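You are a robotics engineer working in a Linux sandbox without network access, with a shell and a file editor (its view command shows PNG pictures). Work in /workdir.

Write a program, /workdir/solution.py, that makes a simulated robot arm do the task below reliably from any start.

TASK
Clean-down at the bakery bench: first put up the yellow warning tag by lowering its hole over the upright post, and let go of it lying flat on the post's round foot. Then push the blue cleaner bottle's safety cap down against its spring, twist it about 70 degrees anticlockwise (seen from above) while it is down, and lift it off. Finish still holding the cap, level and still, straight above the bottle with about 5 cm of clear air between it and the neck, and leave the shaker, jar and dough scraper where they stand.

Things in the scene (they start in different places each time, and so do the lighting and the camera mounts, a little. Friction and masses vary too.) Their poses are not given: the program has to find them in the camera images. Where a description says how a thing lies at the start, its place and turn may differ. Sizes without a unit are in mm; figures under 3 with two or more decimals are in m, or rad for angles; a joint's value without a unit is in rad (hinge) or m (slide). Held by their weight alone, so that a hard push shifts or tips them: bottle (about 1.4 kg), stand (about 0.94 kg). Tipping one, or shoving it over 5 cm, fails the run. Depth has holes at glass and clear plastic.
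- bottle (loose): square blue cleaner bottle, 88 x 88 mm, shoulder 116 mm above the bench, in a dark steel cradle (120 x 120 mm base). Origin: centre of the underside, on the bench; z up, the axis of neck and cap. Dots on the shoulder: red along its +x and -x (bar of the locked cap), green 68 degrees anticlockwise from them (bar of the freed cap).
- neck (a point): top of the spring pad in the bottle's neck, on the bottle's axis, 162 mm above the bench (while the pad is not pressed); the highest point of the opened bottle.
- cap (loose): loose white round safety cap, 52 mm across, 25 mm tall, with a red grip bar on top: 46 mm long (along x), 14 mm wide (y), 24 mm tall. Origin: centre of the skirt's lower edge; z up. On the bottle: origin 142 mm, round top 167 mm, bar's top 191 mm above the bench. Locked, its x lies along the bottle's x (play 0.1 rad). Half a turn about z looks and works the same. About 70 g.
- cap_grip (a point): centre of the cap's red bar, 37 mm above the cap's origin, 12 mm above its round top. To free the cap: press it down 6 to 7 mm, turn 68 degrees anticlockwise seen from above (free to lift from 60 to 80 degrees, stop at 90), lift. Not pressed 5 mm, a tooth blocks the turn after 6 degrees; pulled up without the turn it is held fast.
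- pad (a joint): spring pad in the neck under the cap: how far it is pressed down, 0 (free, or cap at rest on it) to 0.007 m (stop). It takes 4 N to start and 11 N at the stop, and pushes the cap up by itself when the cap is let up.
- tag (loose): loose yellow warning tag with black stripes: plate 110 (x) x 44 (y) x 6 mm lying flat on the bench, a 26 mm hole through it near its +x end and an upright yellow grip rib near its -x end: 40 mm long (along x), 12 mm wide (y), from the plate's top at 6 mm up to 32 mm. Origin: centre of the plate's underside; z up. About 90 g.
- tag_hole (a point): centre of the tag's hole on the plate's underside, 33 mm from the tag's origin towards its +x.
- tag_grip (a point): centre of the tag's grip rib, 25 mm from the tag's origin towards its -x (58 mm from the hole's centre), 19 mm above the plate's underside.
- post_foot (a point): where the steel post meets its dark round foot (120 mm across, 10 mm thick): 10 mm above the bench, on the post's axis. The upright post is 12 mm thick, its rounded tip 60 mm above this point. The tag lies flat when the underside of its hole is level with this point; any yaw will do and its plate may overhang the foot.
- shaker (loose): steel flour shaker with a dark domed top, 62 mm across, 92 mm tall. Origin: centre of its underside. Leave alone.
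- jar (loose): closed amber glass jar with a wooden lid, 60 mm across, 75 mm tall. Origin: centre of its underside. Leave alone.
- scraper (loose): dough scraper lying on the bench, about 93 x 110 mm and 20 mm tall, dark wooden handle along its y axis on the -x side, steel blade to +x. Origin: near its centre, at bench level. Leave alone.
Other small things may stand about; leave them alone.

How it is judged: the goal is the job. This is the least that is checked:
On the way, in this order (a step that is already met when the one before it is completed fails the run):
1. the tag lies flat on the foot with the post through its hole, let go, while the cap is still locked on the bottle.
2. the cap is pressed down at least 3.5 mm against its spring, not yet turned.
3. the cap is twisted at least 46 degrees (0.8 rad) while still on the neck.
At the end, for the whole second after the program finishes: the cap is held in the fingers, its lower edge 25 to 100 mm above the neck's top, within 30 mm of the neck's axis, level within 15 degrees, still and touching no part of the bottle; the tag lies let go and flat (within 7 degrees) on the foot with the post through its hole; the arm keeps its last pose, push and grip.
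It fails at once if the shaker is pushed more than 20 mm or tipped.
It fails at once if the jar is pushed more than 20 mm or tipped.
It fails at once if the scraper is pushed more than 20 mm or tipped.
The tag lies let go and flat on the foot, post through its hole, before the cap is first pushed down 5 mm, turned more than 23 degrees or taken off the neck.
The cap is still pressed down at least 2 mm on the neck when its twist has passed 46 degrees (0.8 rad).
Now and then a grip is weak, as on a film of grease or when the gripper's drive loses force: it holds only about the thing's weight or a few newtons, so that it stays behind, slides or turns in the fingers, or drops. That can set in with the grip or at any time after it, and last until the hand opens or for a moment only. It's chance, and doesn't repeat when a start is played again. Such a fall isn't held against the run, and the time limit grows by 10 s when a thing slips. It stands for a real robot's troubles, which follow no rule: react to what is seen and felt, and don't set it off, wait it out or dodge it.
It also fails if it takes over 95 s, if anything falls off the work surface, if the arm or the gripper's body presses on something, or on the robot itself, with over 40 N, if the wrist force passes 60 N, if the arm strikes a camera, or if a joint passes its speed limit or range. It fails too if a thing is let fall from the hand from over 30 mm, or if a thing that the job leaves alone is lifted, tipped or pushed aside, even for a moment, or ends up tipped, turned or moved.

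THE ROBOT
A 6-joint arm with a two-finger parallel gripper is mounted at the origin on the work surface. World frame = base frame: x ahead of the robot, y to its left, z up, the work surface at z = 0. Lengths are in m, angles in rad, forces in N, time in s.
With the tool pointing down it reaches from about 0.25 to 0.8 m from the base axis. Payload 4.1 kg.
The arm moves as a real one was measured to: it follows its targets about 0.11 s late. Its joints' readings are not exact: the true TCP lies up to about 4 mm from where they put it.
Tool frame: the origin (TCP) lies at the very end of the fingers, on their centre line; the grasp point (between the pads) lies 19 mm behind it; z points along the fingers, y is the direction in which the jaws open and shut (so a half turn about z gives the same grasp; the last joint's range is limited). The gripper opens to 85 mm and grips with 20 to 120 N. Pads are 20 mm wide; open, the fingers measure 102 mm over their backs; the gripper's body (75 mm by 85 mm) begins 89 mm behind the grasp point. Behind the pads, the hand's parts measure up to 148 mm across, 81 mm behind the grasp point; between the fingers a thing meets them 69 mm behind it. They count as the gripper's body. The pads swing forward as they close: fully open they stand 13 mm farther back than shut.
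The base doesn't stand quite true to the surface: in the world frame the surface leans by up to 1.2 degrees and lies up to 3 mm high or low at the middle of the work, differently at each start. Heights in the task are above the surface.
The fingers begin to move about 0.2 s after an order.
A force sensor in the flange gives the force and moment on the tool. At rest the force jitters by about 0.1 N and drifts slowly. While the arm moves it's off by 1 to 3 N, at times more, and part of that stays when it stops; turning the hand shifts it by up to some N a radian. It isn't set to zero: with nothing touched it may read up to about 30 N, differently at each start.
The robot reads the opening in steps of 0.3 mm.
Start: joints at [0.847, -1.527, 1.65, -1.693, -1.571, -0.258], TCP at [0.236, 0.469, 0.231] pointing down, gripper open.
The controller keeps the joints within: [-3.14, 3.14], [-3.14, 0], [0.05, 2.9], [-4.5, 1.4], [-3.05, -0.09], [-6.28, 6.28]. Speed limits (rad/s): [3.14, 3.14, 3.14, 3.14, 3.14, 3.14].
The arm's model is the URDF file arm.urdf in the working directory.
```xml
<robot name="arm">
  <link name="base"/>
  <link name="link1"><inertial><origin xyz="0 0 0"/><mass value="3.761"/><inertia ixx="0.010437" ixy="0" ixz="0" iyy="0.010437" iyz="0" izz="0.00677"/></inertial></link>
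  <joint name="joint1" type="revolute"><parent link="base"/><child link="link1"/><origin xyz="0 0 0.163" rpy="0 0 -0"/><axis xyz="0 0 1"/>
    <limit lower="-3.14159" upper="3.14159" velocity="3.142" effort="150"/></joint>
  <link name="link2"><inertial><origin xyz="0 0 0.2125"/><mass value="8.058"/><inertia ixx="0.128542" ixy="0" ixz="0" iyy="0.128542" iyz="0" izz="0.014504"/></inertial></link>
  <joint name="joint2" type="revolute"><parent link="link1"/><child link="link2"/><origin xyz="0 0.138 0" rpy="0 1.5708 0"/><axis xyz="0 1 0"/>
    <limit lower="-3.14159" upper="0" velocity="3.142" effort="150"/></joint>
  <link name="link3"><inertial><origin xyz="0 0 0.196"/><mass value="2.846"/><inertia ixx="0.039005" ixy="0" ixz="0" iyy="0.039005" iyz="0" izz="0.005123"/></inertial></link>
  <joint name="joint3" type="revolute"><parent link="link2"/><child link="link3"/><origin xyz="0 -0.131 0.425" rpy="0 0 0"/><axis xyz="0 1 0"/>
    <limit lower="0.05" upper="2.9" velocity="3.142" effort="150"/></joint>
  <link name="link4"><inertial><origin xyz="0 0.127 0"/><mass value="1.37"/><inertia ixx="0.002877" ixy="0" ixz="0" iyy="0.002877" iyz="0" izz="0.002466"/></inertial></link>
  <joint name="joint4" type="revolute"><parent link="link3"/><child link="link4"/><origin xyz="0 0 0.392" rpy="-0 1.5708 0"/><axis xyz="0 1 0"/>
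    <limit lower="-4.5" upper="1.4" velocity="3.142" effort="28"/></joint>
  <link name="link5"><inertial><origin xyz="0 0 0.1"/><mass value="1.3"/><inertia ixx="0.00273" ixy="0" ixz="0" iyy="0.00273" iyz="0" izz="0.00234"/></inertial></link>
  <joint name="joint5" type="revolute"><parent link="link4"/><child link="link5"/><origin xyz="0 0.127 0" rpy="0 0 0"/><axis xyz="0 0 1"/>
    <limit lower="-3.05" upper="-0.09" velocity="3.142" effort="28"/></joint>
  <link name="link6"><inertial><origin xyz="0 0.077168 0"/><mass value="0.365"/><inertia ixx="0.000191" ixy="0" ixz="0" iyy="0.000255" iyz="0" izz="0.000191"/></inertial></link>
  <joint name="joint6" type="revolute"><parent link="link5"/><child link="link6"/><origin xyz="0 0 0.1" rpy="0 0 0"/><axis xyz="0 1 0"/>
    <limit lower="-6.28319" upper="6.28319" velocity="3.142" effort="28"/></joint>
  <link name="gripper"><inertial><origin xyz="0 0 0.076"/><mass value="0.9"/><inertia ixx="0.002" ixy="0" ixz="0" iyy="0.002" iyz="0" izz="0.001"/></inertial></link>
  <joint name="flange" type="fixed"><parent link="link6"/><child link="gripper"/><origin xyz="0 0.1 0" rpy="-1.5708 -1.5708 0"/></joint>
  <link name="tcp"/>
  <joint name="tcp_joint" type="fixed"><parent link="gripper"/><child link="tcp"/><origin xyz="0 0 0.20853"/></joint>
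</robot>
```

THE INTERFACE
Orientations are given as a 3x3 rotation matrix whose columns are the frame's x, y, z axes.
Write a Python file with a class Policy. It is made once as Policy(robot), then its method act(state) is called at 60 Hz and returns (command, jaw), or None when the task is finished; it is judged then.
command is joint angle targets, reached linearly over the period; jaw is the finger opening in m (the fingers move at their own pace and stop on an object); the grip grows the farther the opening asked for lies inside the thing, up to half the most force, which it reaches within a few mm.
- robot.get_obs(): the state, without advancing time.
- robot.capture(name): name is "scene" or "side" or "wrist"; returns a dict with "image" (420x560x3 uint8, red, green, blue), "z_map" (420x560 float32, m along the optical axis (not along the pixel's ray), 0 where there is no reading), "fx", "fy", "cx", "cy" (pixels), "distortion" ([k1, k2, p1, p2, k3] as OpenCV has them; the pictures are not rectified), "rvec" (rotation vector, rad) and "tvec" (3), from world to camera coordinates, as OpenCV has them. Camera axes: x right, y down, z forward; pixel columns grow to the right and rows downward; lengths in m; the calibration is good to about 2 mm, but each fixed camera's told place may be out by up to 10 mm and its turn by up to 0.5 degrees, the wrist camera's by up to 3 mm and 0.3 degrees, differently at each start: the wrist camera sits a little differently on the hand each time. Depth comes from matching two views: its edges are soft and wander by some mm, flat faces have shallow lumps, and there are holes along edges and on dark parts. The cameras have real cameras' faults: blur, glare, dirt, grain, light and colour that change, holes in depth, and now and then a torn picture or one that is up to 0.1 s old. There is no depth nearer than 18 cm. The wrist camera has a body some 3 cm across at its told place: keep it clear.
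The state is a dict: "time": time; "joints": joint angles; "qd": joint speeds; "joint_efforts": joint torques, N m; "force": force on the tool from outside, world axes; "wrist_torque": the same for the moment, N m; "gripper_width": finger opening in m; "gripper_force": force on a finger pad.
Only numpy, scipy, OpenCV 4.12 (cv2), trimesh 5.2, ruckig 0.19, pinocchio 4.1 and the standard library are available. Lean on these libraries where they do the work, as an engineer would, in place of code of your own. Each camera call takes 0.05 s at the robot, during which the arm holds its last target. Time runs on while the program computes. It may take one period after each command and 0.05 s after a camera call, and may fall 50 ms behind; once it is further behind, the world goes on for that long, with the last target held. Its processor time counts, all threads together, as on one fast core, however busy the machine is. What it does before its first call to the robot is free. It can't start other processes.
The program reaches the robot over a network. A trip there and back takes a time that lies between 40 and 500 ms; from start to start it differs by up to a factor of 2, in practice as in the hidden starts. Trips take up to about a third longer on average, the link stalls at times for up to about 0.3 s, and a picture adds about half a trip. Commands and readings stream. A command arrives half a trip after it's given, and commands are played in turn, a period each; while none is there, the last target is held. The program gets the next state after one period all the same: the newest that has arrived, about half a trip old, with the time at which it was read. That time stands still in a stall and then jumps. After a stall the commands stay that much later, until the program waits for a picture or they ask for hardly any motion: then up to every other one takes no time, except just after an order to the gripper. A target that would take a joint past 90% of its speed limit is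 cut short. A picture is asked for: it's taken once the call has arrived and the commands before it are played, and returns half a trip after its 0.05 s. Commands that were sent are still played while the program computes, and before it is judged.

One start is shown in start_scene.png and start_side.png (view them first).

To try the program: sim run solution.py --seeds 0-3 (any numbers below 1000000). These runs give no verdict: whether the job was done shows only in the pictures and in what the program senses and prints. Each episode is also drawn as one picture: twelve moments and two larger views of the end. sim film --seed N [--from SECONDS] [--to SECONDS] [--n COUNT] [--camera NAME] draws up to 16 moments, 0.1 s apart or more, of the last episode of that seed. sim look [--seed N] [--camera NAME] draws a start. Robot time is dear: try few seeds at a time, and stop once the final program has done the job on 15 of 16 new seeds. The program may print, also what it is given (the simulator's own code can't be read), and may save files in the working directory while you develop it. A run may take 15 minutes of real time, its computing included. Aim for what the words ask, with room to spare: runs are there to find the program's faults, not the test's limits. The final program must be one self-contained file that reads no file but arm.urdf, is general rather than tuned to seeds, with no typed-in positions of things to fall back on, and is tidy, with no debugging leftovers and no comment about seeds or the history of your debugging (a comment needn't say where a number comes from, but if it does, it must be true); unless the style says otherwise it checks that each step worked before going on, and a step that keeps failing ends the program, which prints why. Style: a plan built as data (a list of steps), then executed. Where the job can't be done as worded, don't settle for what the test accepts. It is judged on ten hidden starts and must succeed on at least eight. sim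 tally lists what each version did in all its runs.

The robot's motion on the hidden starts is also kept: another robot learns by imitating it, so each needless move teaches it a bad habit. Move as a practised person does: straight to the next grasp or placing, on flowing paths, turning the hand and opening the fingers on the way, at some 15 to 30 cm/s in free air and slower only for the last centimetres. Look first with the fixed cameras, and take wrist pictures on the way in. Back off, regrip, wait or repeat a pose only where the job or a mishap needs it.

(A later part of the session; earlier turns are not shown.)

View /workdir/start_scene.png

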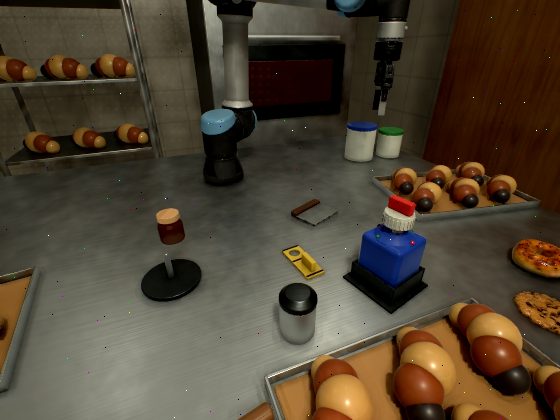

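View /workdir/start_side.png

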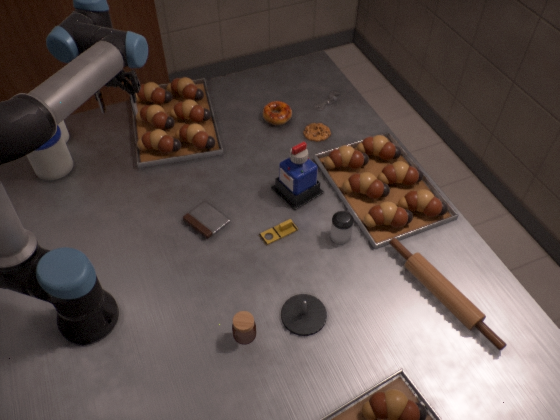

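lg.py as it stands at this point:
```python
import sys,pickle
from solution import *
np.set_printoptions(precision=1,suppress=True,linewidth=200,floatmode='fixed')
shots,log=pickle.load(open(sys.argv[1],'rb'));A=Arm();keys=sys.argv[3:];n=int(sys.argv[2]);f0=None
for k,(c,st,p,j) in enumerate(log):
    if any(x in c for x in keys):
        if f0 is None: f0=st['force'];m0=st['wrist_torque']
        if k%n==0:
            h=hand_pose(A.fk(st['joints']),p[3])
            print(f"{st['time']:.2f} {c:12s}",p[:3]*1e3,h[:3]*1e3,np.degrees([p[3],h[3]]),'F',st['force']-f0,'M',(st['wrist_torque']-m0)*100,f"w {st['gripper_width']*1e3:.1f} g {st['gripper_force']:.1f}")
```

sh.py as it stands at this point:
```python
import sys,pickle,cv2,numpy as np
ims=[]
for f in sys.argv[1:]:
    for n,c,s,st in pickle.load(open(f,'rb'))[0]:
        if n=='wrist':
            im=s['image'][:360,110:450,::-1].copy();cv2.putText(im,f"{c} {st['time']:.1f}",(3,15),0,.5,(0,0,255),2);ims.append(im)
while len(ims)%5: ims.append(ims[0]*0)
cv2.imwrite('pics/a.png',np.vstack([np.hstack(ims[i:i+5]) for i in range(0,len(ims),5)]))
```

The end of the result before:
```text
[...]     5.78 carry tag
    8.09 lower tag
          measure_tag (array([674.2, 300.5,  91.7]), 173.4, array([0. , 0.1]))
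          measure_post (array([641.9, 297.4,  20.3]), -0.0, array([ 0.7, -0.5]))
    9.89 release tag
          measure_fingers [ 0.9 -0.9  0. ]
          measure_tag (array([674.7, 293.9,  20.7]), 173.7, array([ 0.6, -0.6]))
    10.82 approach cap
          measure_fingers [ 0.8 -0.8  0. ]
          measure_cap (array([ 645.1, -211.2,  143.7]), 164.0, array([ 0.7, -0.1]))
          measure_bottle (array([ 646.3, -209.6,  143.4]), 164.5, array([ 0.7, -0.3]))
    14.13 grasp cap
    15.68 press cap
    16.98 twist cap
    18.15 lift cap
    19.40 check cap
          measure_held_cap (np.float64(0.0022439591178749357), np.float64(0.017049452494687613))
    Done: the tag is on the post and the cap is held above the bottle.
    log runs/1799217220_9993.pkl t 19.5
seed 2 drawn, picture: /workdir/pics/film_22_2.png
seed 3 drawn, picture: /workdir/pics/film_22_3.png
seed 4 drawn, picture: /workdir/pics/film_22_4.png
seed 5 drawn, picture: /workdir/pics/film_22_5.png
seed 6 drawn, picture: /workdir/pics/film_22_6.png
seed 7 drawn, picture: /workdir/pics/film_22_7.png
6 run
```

```bash
cd /workdir; for f in runs/1799217197_8894.pkl runs/1799217225_9990.pkl; do python3 lg.py $f 4 press twist | head -50; echo; done; python3 lg.py runs/1799217193_8890.pkl 12 carry; python3 sh.py runs/1799217197_8894.pkl runs/1799217225_9990.pkl runs/1799217193_889[06].pkl
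```

View /workdir/pics/a.png

```text
13.85 press cap    [ 458.8 -173.8  164.1] [ 458.8 -173.8  164.1] [168.4 168.4] F [0.0 0.0 0.0] M [0.0 0.0 0.0] w 12.3 g 29.0
13.92 press cap    [ 458.8 -173.8  163.9] [ 458.9 -173.9  164.3] [168.4 168.4] F [ 0.4  1.0 -0.1] M [13.3 -3.2 -1.0] w 10.2 g 61.6
13.98 press cap    [ 458.8 -173.8  163.2] [ 458.9 -173.9  164.3] [168.4 168.4] F [ 0.3  0.8 -0.2] M [12.7 -2.9 -0.6] w 10.2 g 61.6
14.05 press cap    [ 458.8 -173.8  162.2] [ 458.9 -173.9  164.3] [168.4 168.4] F [ 0.5  0.8 -0.1] M [12.9 -3.9 -0.1] w 10.2 g 61.6
14.12 press cap    [ 458.8 -173.7  161.2] [ 458.9 -173.9  164.3] [168.4 168.4] F [0.4 1.0 0.1] M [16.7  0.1 -1.6] w 10.2 g 61.6
14.18 press cap    [ 458.8 -173.7  160.2] [ 458.9 -173.9  164.1] [168.4 168.4] F [0.1 1.3 0.2] M [16.4 -1.4 -0.8] w 10.2 g 61.7
14.25 press cap    [ 458.8 -173.7  159.2] [ 458.9 -173.9  163.3] [168.4 168.4] F [0.5 1.1 0.9] M [20.8  1.4  0.8] w 10.2 g 61.8
14.32 press cap    [ 458.8 -173.7  158.2] [ 458.9 -173.8  162.4] [168.4 168.4] F [0.2 1.2 1.8] M [29.1  6.5  0.4] w 10.2 g 61.9
14.38 press cap    [ 458.8 -173.7  157.4] [ 458.9 -173.8  161.5] [168.4 168.4] F [-0.1  1.5  2.5] M [36.3 15.4  0.5] w 10.2 g 62.0
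14.45 press cap    [ 458.8 -173.7  156.9] [ 459.0 -173.8  160.6] [168.4 168.4] F [-0.4  1.6  3.6] M [37.7 14.7  0.6] w 10.2 g 62.1
14.52 press cap    [ 458.8 -173.7  156.7] [ 459.0 -173.8  159.7] [168.4 168.4] F [-0.6  2.1  4.7] M [42.1 19.1  0.2] w 10.2 g 62.2
14.58 press cap    [ 458.8 -173.7  156.5] [ 459.0 -173.8  158.8] [168.4 168.4] F [-0.5  1.9  5.6] M [49.1 25.4  0.1] w 10.2 g 62.3
14.65 press cap    [ 458.8 -173.7  156.3] [ 459.0 -173.8  158.1] [168.4 168.4] F [-0.4  2.2  6.2] M [52.1 30.3  0.4] w 10.2 g 62.4
14.72 press cap    [ 458.8 -173.7  156.1] [ 459.0 -173.8  157.7] [168.4 168.4] F [-0.8  2.0  6.6] M [55.1 36.8 -0.4] w 10.2 g 62.4
14.78 press cap    [ 458.8 -173.7  155.9] [ 459.0 -173.8  157.4] [168.4 168.4] F [-1.0  2.0  7.0] M [57.3 40.3 -0.6] w 10.2 g 62.4
14.85 press cap    [ 458.8 -173.7  155.7] [ 459.1 -173.9  157.3] [168.4 168.4] F [-1.6  2.3 10.1] M [63.5 51.9  1.7] w 10.2 g 62.8
14.92 twist cap    [ 458.7 -173.7  155.6] [ 459.2 -173.9  157.3] [168.4 168.4] F [-2.0  2.6 12.8] M [71.4 66.6  1.2] w 10.2 g 63.0
14.98 twist cap    [ 458.7 -173.7  155.6] [ 459.2 -174.0  157.2] [168.6 168.4] F [-2.6  2.8 15.1] M [82.3 80.6  0.8] w 10.2 g 63.3
15.05 twist cap    [ 458.7 -173.7  155.6] [ 459.3 -174.0  157.2] [169.7 168.4] F [-3.1  3.0 17.6] M [90.5 95.6 -0.0] w 10.2 g 63.5
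15.12 twist cap    [ 458.7 -173.7  155.6] [ 459.4 -174.1  157.2] [172.7 168.4] F [-3.6  3.4 18.9] M [ 96.7 103.8  -0.3] w 10.2 g 63.7
15.18 twist cap    [ 458.7 -173.7  155.5] [ 459.4 -174.1  157.2] [177.6 168.4] F [-2.9  3.1 18.7] M [86.3 86.6 -3.2] w 10.2 g 63.6
15.25 twist cap    [ 458.7 -173.7  155.5] [ 459.5 -174.1  157.2] [183.8 168.9] F [-2.3  2.5 18.4] M [80.0 55.6 -7.2] w 10.2 g 63.6
15.32 twist cap    [ 458.7 -173.7  155.5] [ 459.6 -174.1  157.2] [190.3 170.6] F [-0.5  2.4 17.6] M [ 84.1  32.4 -11.1] w 10.2 g 63.6
15.38 twist cap    [ 458.7 -173.7  155.5] [ 459.6 -174.1  157.2] [196.8 173.9] F [-0.4  3.0 18.2] M [ 95.3  34.9 -18.6] w 10.2 g 63.7
15.45 twist cap    [ 458.7 -173.7  155.5] [ 459.6 -174.1  157.2] [203.3 178.7] F [-0.4  3.5 19.7] M [124.1  38.1 -26.2] w 10.2 g 63.7
15.52 twist cap    [ 458.7 -173.7  155.5] [ 459.7 -174.0  157.2] [209.7 184.6] F [-0.5  3.7 18.5] M [126.5  25.7 -35.7] w 10.2 g 63.7
15.58 twist cap    [ 458.7 -173.7  155.5] [ 459.7 -174.0  157.2] [216.2 190.9] F [-0.6  3.0 19.2] M [107.2  45.8 -43.2] w 10.2 g 63.8
15.65 twist cap    [ 458.7 -173.7  155.5] [ 459.6 -174.0  157.2] [222.7 197.3] F [ 0.2  3.2 20.5] M [140.5  48.4 -54.5] w 10.2 g 63.8
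15.72 twist cap    [ 458.7 -173.7  155.5] [ 459.6 -174.0  157.2] [228.4 203.8] F [ 0.6  3.8 19.4] M [130.7  41.5 -60.6] w 10.2 g 63.8
15.78 twist cap    [ 458.7 -173.7  155.5] [ 459.6 -174.0  157.2] [231.5 210.3] F [ 0.7  3.0 19.7] M [117.7  51.8 -69.3] w 10.2 g 63.8
15.85 twist cap    [ 458.7 -173.7  155.5] [ 459.6 -173.9  157.2] [232.6 216.7] F [ 1.7  3.1 20.1] M [139.7  43.1 -77.2] w 10.2 g 63.8
15.92 twist cap    [ 458.7 -173.7  155.6] [ 459.7 -173.9  157.2] [232.6 223.0] F [ 0.2  3.6 20.1] M [131.2  42.1 -81.4] w 10.2 g 63.8
15.98 twist cap    [ 458.8 -173.7  156.4] [ 459.6 -174.0  157.2] [232.6 227.9] F [ 0.3  3.3 20.9] M [131.0  60.5 -84.2] w 10.2 g 63.8
16.05 twist cap    [ 458.8 -173.7  158.2] [ 459.6 -173.9  157.2] [232.6 230.7] F [ 0.6  4.1 20.6] M [138.5  66.0 -86.7] w 10.2 g 63.9
16.11 twist cap    [ 458.8 -173.7  160.2] [ 459.6 -173.9  157.2] [232.6 231.9] F [ 0.8  4.2 20.3] M [138.2  60.8 -87.0] w 10.2 g 63.8
16.18 twist cap    [ 458.8 -173.8  162.2] [ 459.5 -173.9  157.3] [232.6 232.4] F [ 3.5  2.0 10.7] M [ 73.4 -17.7 -84.3] w 10.2 g 62.9
16.25 twist cap    [ 458.8 -173.8  163.7] [ 459.3 -173.8  157.8] [232.6 232.5] F [5.1 0.0 5.2] M [ 18.2 -71.4 -82.5] w 10.2 g 62.4
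16.32 twist cap    [ 458.8 -173.8  164.1] [ 459.3 -173.9  159.3] [232.6 232.5] F [ 5.2 -0.0  4.1] M [ 10.9 -70.6 -80.8] w 10.2 g 62.2
16.38 twist cap    [ 458.8 -173.8  164.1] [ 459.3 -173.9  161.1] [232.6 232.6] F [ 5.3 -0.2  2.5] M [ -4.2 -70.1 -81.7] w 10.2 g 62.1
16.45 twist cap    [ 458.8 -173.8  164.1] [ 459.2 -173.9  162.8] [232.6 232.6] F [ 5.4 -0.6  0.9] M [-15.8 -64.8 -81.0] w 10.2 g 61.9
16.52 twist cap    [ 458.8 -173.8  164.1] [ 459.2 -174.0  163.9] [232.6 232.6] F [ 5.0 -1.0 -0.0] M [-24.7 -58.6 -80.6] w 10.2 g 61.8
16.58 twist cap    [ 458.8 -173.8  164.1] [ 459.1 -174.0  164.3] [232.6 232.6] F [ 5.0 -0.8 -0.9] M [-26.6 -55.1 -80.4] w 10.2 g 61.7
16.65 twist cap    [ 458.8 -173.8  164.1] [ 459.1 -174.0  164.4] [232.6 232.6] F [ 4.7 -0.7 -1.1] M [-28.0 -51.2 -80.5] w 10.2 g 61.7
16.72 twist cap    [ 458.8 -173.8  164.1] [ 459.0 -173.9  164.4] [232.6 232.6] F [ 4.1 -0.6 -3.5] M [-22.2 -34.9 -79.6] w 10.9 g 52.6
16.78 twist cap    [ 458.8 -173.8  164.1] [ 458.8 -173.8  164.2] [232.6 232.6] F [ 3.9 -0.8 -3.9] M [-19.8 -31.4 -81.0] w 19.8 g 0.0

13.12 press cap    [565.9 150.3 175.3] [565.9 150.3 175.4] [170.7 170.7] F [-0.9  0.7  0.1] M [ 9.4 20.4 -1.0] w 10.2 g 55.4
13.18 press cap    [565.9 150.3 175.0] [565.9 150.3 175.5] [170.7 170.7] F [-0.7  0.8 -0.0] M [ 8.3 15.4 -0.8] w 9.9 g 61.2
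13.25 press cap    [565.8 150.3 174.2] [565.9 150.3 175.6] [170.7 170.7] F [-0.9  0.8 -0.3] M [ 8.7 13.3 -1.7] w 9.9 g 61.2
13.32 press cap    [565.8 150.3 173.2] [565.9 150.3 175.5] [170.7 170.7] F [-0.7  0.7 -0.1] M [ 8.0 16.4 -1.1] w 9.9 g 61.2
13.38 press cap    [565.8 150.3 172.2] [565.9 150.3 175.3] [170.7 170.7] F [-0.8  0.8  0.1] M [ 8.6 17.9 -0.5] w 9.9 g 61.3
13.45 press cap    [565.8 150.3 171.2] [566.0 150.3 174.7] [170.7 170.7] F [-0.9  0.7  0.6] M [ 8.9 22.9 -0.4] w 9.9 g 61.3
13.52 press cap    [565.8 150.3 170.2] [566.0 150.3 173.9] [170.7 170.7] F [-1.1  1.1  1.3] M [ 9.4 28.4 -0.5] w 9.9 g 61.4
13.58 press cap    [565.8 150.3 169.2] [566.0 150.3 173.0] [170.7 170.7] F [-1.6  0.9  2.7] M [ 8.3 38.1 -1.1] w 9.9 g 61.5
13.65 press cap    [565.7 150.3 168.4] [566.0 150.3 172.1] [170.7 170.7] F [-1.7  0.6  3.5] M [ 7.9 47.2 -1.7] w 9.9 g 61.6
13.72 press cap    [565.7 150.3 168.1] [565.9 150.3 171.2] [170.7 170.7] F [-2.1  0.5  4.3] M [ 8.2 58.5 -1.8] w 9.9 g 61.7
13.78 press cap    [565.7 150.3 167.9] [565.9 150.3 170.2] [170.7 170.7] F [-2.5  0.7  5.6] M [ 7.0 68.0 -0.4] w 9.9 g 61.8
13.85 press cap    [565.7 150.3 167.7] [565.9 150.3 169.5] [170.7 170.7] F [-2.6  0.7  6.1] M [ 8.1 73.8 -0.8] w 9.9 g 61.8
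13.92 press cap    [565.7 150.3 167.5] [565.9 150.3 169.0] [170.7 170.7] F [-2.9  0.6  6.5] M [ 6.3 80.3 -0.9] w 9.9 g 61.9
13.98 press cap    [565.7 150.3 167.3] [566.0 150.3 168.8] [170.7 170.7] F [-2.5  0.9  6.7] M [ 7.7 69.6 -0.6] w 9.9 g 61.9
14.05 press cap    [565.7 150.3 167.1] [566.0 150.3 168.6] [170.7 170.7] F [-2.5  0.7  6.9] M [ 7.6 73.0 -1.5] w 9.9 g 61.9
14.12 press cap    [565.7 150.3 166.9] [566.0 150.3 168.5] [170.7 170.7] F [-3.2  0.7  9.7] M [ 6.6 91.2 -1.0] w 9.9 g 62.2
14.18 press cap    [565.7 150.3 166.7] [566.1 150.3 168.5] [170.7 170.7] F [-3.6  0.8 11.5] M [  5.7 106.3   0.2] w 9.9 g 62.5
14.25 twist cap    [565.7 150.3 166.7] [566.2 150.3 168.4] [170.7 170.7] F [-4.1  0.5 13.5] M [  4.3 121.5  -1.4] w 9.9 g 62.6
14.32 twist cap    [565.7 150.3 166.7] [566.2 150.3 168.4] [171.3 170.7] F [-4.6  0.7 15.3] M [  1.6 137.5   0.8] w 9.9 g 62.8
14.38 twist cap    [565.7 150.3 166.7] [566.3 150.3 168.4] [173.3 170.7] F [-4.9  0.7 16.6] M [  0.5 148.2  -0.4] w 9.9 g 63.0
14.45 twist cap    [565.7 150.3 166.7] [566.3 150.3 168.4] [177.3 170.8] F [-4.8  1.0 16.5] M [  1.7 140.4  -2.7] w 9.9 g 63.0
14.52 twist cap    [565.7 150.3 166.6] [566.4 150.3 168.4] [183.0 171.3] F [-2.8  1.0 15.7] M [ 9.2 83.6 -4.8] w 9.9 g 62.8
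14.58 twist cap    [565.7 150.3 166.6] [566.5 150.3 168.4] [189.4 172.9] F [-0.5  1.1 14.7] M [20.1 25.6 -5.3] w 9.9 g 62.8
14.65 twist cap    [565.7 150.3 166.6] [566.6 150.3 168.4] [195.8 176.2] F [ 0.4  0.7 14.1] M [27.6 -3.5 -7.3] w 9.9 g 62.8
14.72 twist cap    [565.7 150.3 166.6] [566.7 150.4 168.4] [202.3 181.1] F [ 1.1  0.9 13.9] M [ 32.3 -11.6  -9.6] w 9.9 g 62.7
14.78 twist cap    [565.7 150.3 166.6] [566.7 150.4 168.4] [208.8 186.9] F [-0.1  0.9 13.7] M [ 32.9 -13.4 -14.1] w 9.9 g 62.7
14.85 twist cap    [565.7 150.3 166.6] [566.7 150.4 168.4] [215.3 193.2] F [-0.2  0.1 14.0] M [ 38.3  -2.3 -17.7] w 9.9 g 62.7
14.92 twist cap    [565.7 150.3 166.6] [566.7 150.4 168.4] [221.8 199.6] F [-0.6 -0.2 14.3] M [ 38.8   5.5 -23.3] w 9.9 g 62.7
14.98 twist cap    [565.7 150.3 166.6] [566.7 150.4 168.4] [228.3 206.1] F [-0.4 -0.4 14.4] M [ 54.2   5.5 -31.0] w 9.9 g 62.7
15.05 twist cap    [565.7 150.3 166.6] [566.7 150.5 168.4] [234.4 212.6] F [ 0.5 -1.2 14.3] M [ 41.2  -3.5 -38.9] w 9.9 g 62.7
15.12 twist cap    [565.7 150.3 166.6] [566.6 150.5 168.4] [239.4 219.1] F [ 1.0 -0.0 15.1] M [ 70.4  23.4 -48.5] w 9.9 g 62.8
15.18 twist cap    [565.7 150.3 166.6] [566.6 150.6 168.4] [242.4 225.5] F [ 1.2  0.2 14.5] M [ 84.2  21.7 -55.0] w 9.9 g 62.8
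15.25 twist cap    [565.7 150.3 166.6] [566.6 150.6 168.4] [243.0 231.7] F [ 0.7 -0.3 14.8] M [ 70.2  46.7 -65.1] w 9.9 g 62.8
15.32 twist cap    [565.7 150.3 166.8] [566.5 150.7 168.4] [243.0 236.9] F [ 0.6  0.1 15.1] M [ 99.8  56.1 -74.3] w 9.9 g 62.8
15.38 twist cap    [565.7 150.3 168.0] [566.5 150.7 168.4] [243.0 240.5] F [ 0.7  1.2 15.1] M [108.5  54.0 -77.7] w 9.9 g 62.8
15.45 twist cap    [565.8 150.3 169.9] [566.5 150.8 168.4] [243.0 242.1] F [ 0.7  0.3 14.5] M [110.1  50.5 -80.3] w 9.9 g 62.8
15.52 twist cap    [565.8 150.3 171.9] [566.4 150.8 168.4] [243.0 242.7] F [ 2.2 -0.0 10.2] M [108.6   6.3 -77.6] w 9.9 g 62.4
15.58 twist cap    [565.8 150.3 173.8] [566.3 150.7 168.8] [243.0 242.9] F [ 3.4 -0.0  5.4] M [ 93.2 -36.8 -75.1] w 9.9 g 61.9
15.65 twist cap    [565.9 150.3 175.1] [566.3 150.6 170.2] [243.0 242.9] F [ 3.3 -0.3  4.5] M [ 83.8 -32.1 -75.3] w 9.9 g 61.8
15.72 twist cap    [565.9 150.3 175.3] [566.2 150.6 171.9] [243.0 243.0] F [ 3.3 -0.3  2.6] M [ 69.6 -31.8 -76.2] w 9.9 g 61.7
15.78 twist cap    [565.9 150.3 175.3] [566.2 150.6 173.6] [243.0 243.0] F [ 3.4 -1.4  0.6] M [ 59.1 -30.4 -75.6] w 9.9 g 61.5
15.85 twist cap    [565.9 150.3 175.3] [566.2 150.5 174.9] [243.0 243.0] F [ 3.6 -1.6 -0.4] M [ 52.2 -30.6 -76.8] w 9.9 g 61.4
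15.92 twist cap    [565.9 150.3 175.3] [566.1 150.5 175.4] [243.0 243.0] F [ 3.6 -1.5 -1.0] M [ 50.5 -32.3 -75.5] w 9.9 g 61.3
15.98 twist cap    [565.9 150.3 175.3] [566.1 150.5 175.6] [243.0 243.0] F [ 3.7 -1.5 -1.4] M [ 50.8 -36.4 -76.1] w 9.9 g 61.3
16.05 twist cap    [565.9 150.3 175.3] [566.1 150.5 175.6] [243.0 243.0] F [ 3.8 -1.7 -1.4] M [ 49.0 -43.2 -75.7] w 9.9 g 61.3
16.12 twist cap    [565.9 150.3 175.3] [565.9 150.4 175.4] [243.0 243.0] F [ 2.8 -3.4 -3.5] M [ -2.0 -13.2 -74.2] w 17.1 g 0.0

5.23 carry tag    [479.4  11.4  12.5] [479.6  11.3  11.2] [221.2 221.2] F [ 0.8  0.3 -4.1] M [ -7.0 -33.1   1.2] w 7.8 g 61.9
5.43 carry tag    [480.0  10.9  27.8] [479.3  11.4  11.8] [220.0 221.2] F [  1.1   0.7 -10.0] M [ -2.3 -52.3   2.0] w 7.8 g 61.4
5.63 carry tag    [484.7   7.8  43.2] [479.6  11.1  23.5] [209.2 220.4] F [  0.8   0.7 -10.5] M [ -2.6 -49.8   2.2] w 7.8 g 61.4
5.83 carry tag    [492.9   2.5  48.8] [483.5   8.7  40.5] [190.3 212.1] F [ 1.4  1.3 -9.8] M [ -4.0 -44.3   2.3] w 7.8 g 61.4
6.03 carry tag    [501.4  -2.9  53.8] [491.1   3.7  47.6] [170.9 194.6] F [ 0.6  1.7 -9.1] M [ -9.3 -34.7  -1.5] w 7.8 g 61.4
6.23 carry tag    [509.9  -8.4  58.9] [499.5  -1.7  52.7] [151.4 175.2] F [  2.1   0.8 -10.2] M [ -9.7 -20.4  -4.5] w 7.8 g 61.4
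6.43 carry tag    [518.4 -13.8  63.9] [508.0  -7.1  57.7] [131.9 155.7] F [  3.1   0.9 -10.5] M [-4.8 -6.6 -8.2] w 7.8 g 61.4
6.63 carry tag    [526.9 -19.3  68.9] [516.5 -12.6  62.7] [112.4 136.3] F [  2.3  -0.3 -10.4] M [ 4.3  3.2 -9.8] w 7.8 g 61.4
6.83 carry tag    [535.4 -24.7  73.9] [525.0 -18.0  67.7] [ 92.9 116.8] F [ 4.3  0.1 -9.9] M [ 16.4  11.3 -14.0] w 7.8 g 61.4
7.03 carry tag    [543.9 -30.2  78.9] [533.4 -23.5  72.7] [73.5 97.3] F [  3.6   0.3 -10.2] M [ 29.4  14.2 -15.2] w 7.8 g 61.4
7.23 carry tag    [552.4 -35.6  84.0] [541.9 -28.9  77.7] [54.0 77.8] F [ 3.5 -1.2 -9.7] M [ 44.6  12.4 -16.2] w 7.8 g 61.4
7.43 carry tag    [560.9 -41.1  89.0] [550.4 -34.4  82.8] [34.5 58.3] F [ 3.4 -2.4 -9.7] M [ 55.8   6.9 -15.9] w 7.8 g 61.4
7.63 carry tag    [569.3 -46.5  94.0] [558.9 -39.8  87.8] [15.0 38.9] F [  3.4  -2.3 -10.3] M [ 67.1  -3.7 -15.0] w 7.8 g 61.4
7.83 carry tag    [577.8 -51.9  98.5] [567.4 -45.3  92.8] [-4.5 19.4] F [  2.0  -4.0 -10.4] M [ 72.1 -15.9 -11.7] w 7.8 g 61.4
8.03 carry tag    [586.3 -57.4 100.7] [575.9 -50.7  97.5] [-23.9  -0.1] F [ 1.5 -1.9 -9.7] M [ 73.6 -29.2  -8.8] w 7.8 g 61.4
8.23 carry tag    [594.0 -62.3 101.6] [584.4 -56.2 100.3] [-41.5 -19.6] F [ 1.2 -2.2 -9.7] M [ 69.5 -44.9  -7.0] w 7.8 g 61.4
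8.43 carry tag    [597.0 -64.3 102.0] [592.4 -61.3 101.4] [-48.5 -37.8] F [  1.5  -2.7 -10.4] M [ 60.6 -56.0  -2.6] w 7.8 g 61.4
```

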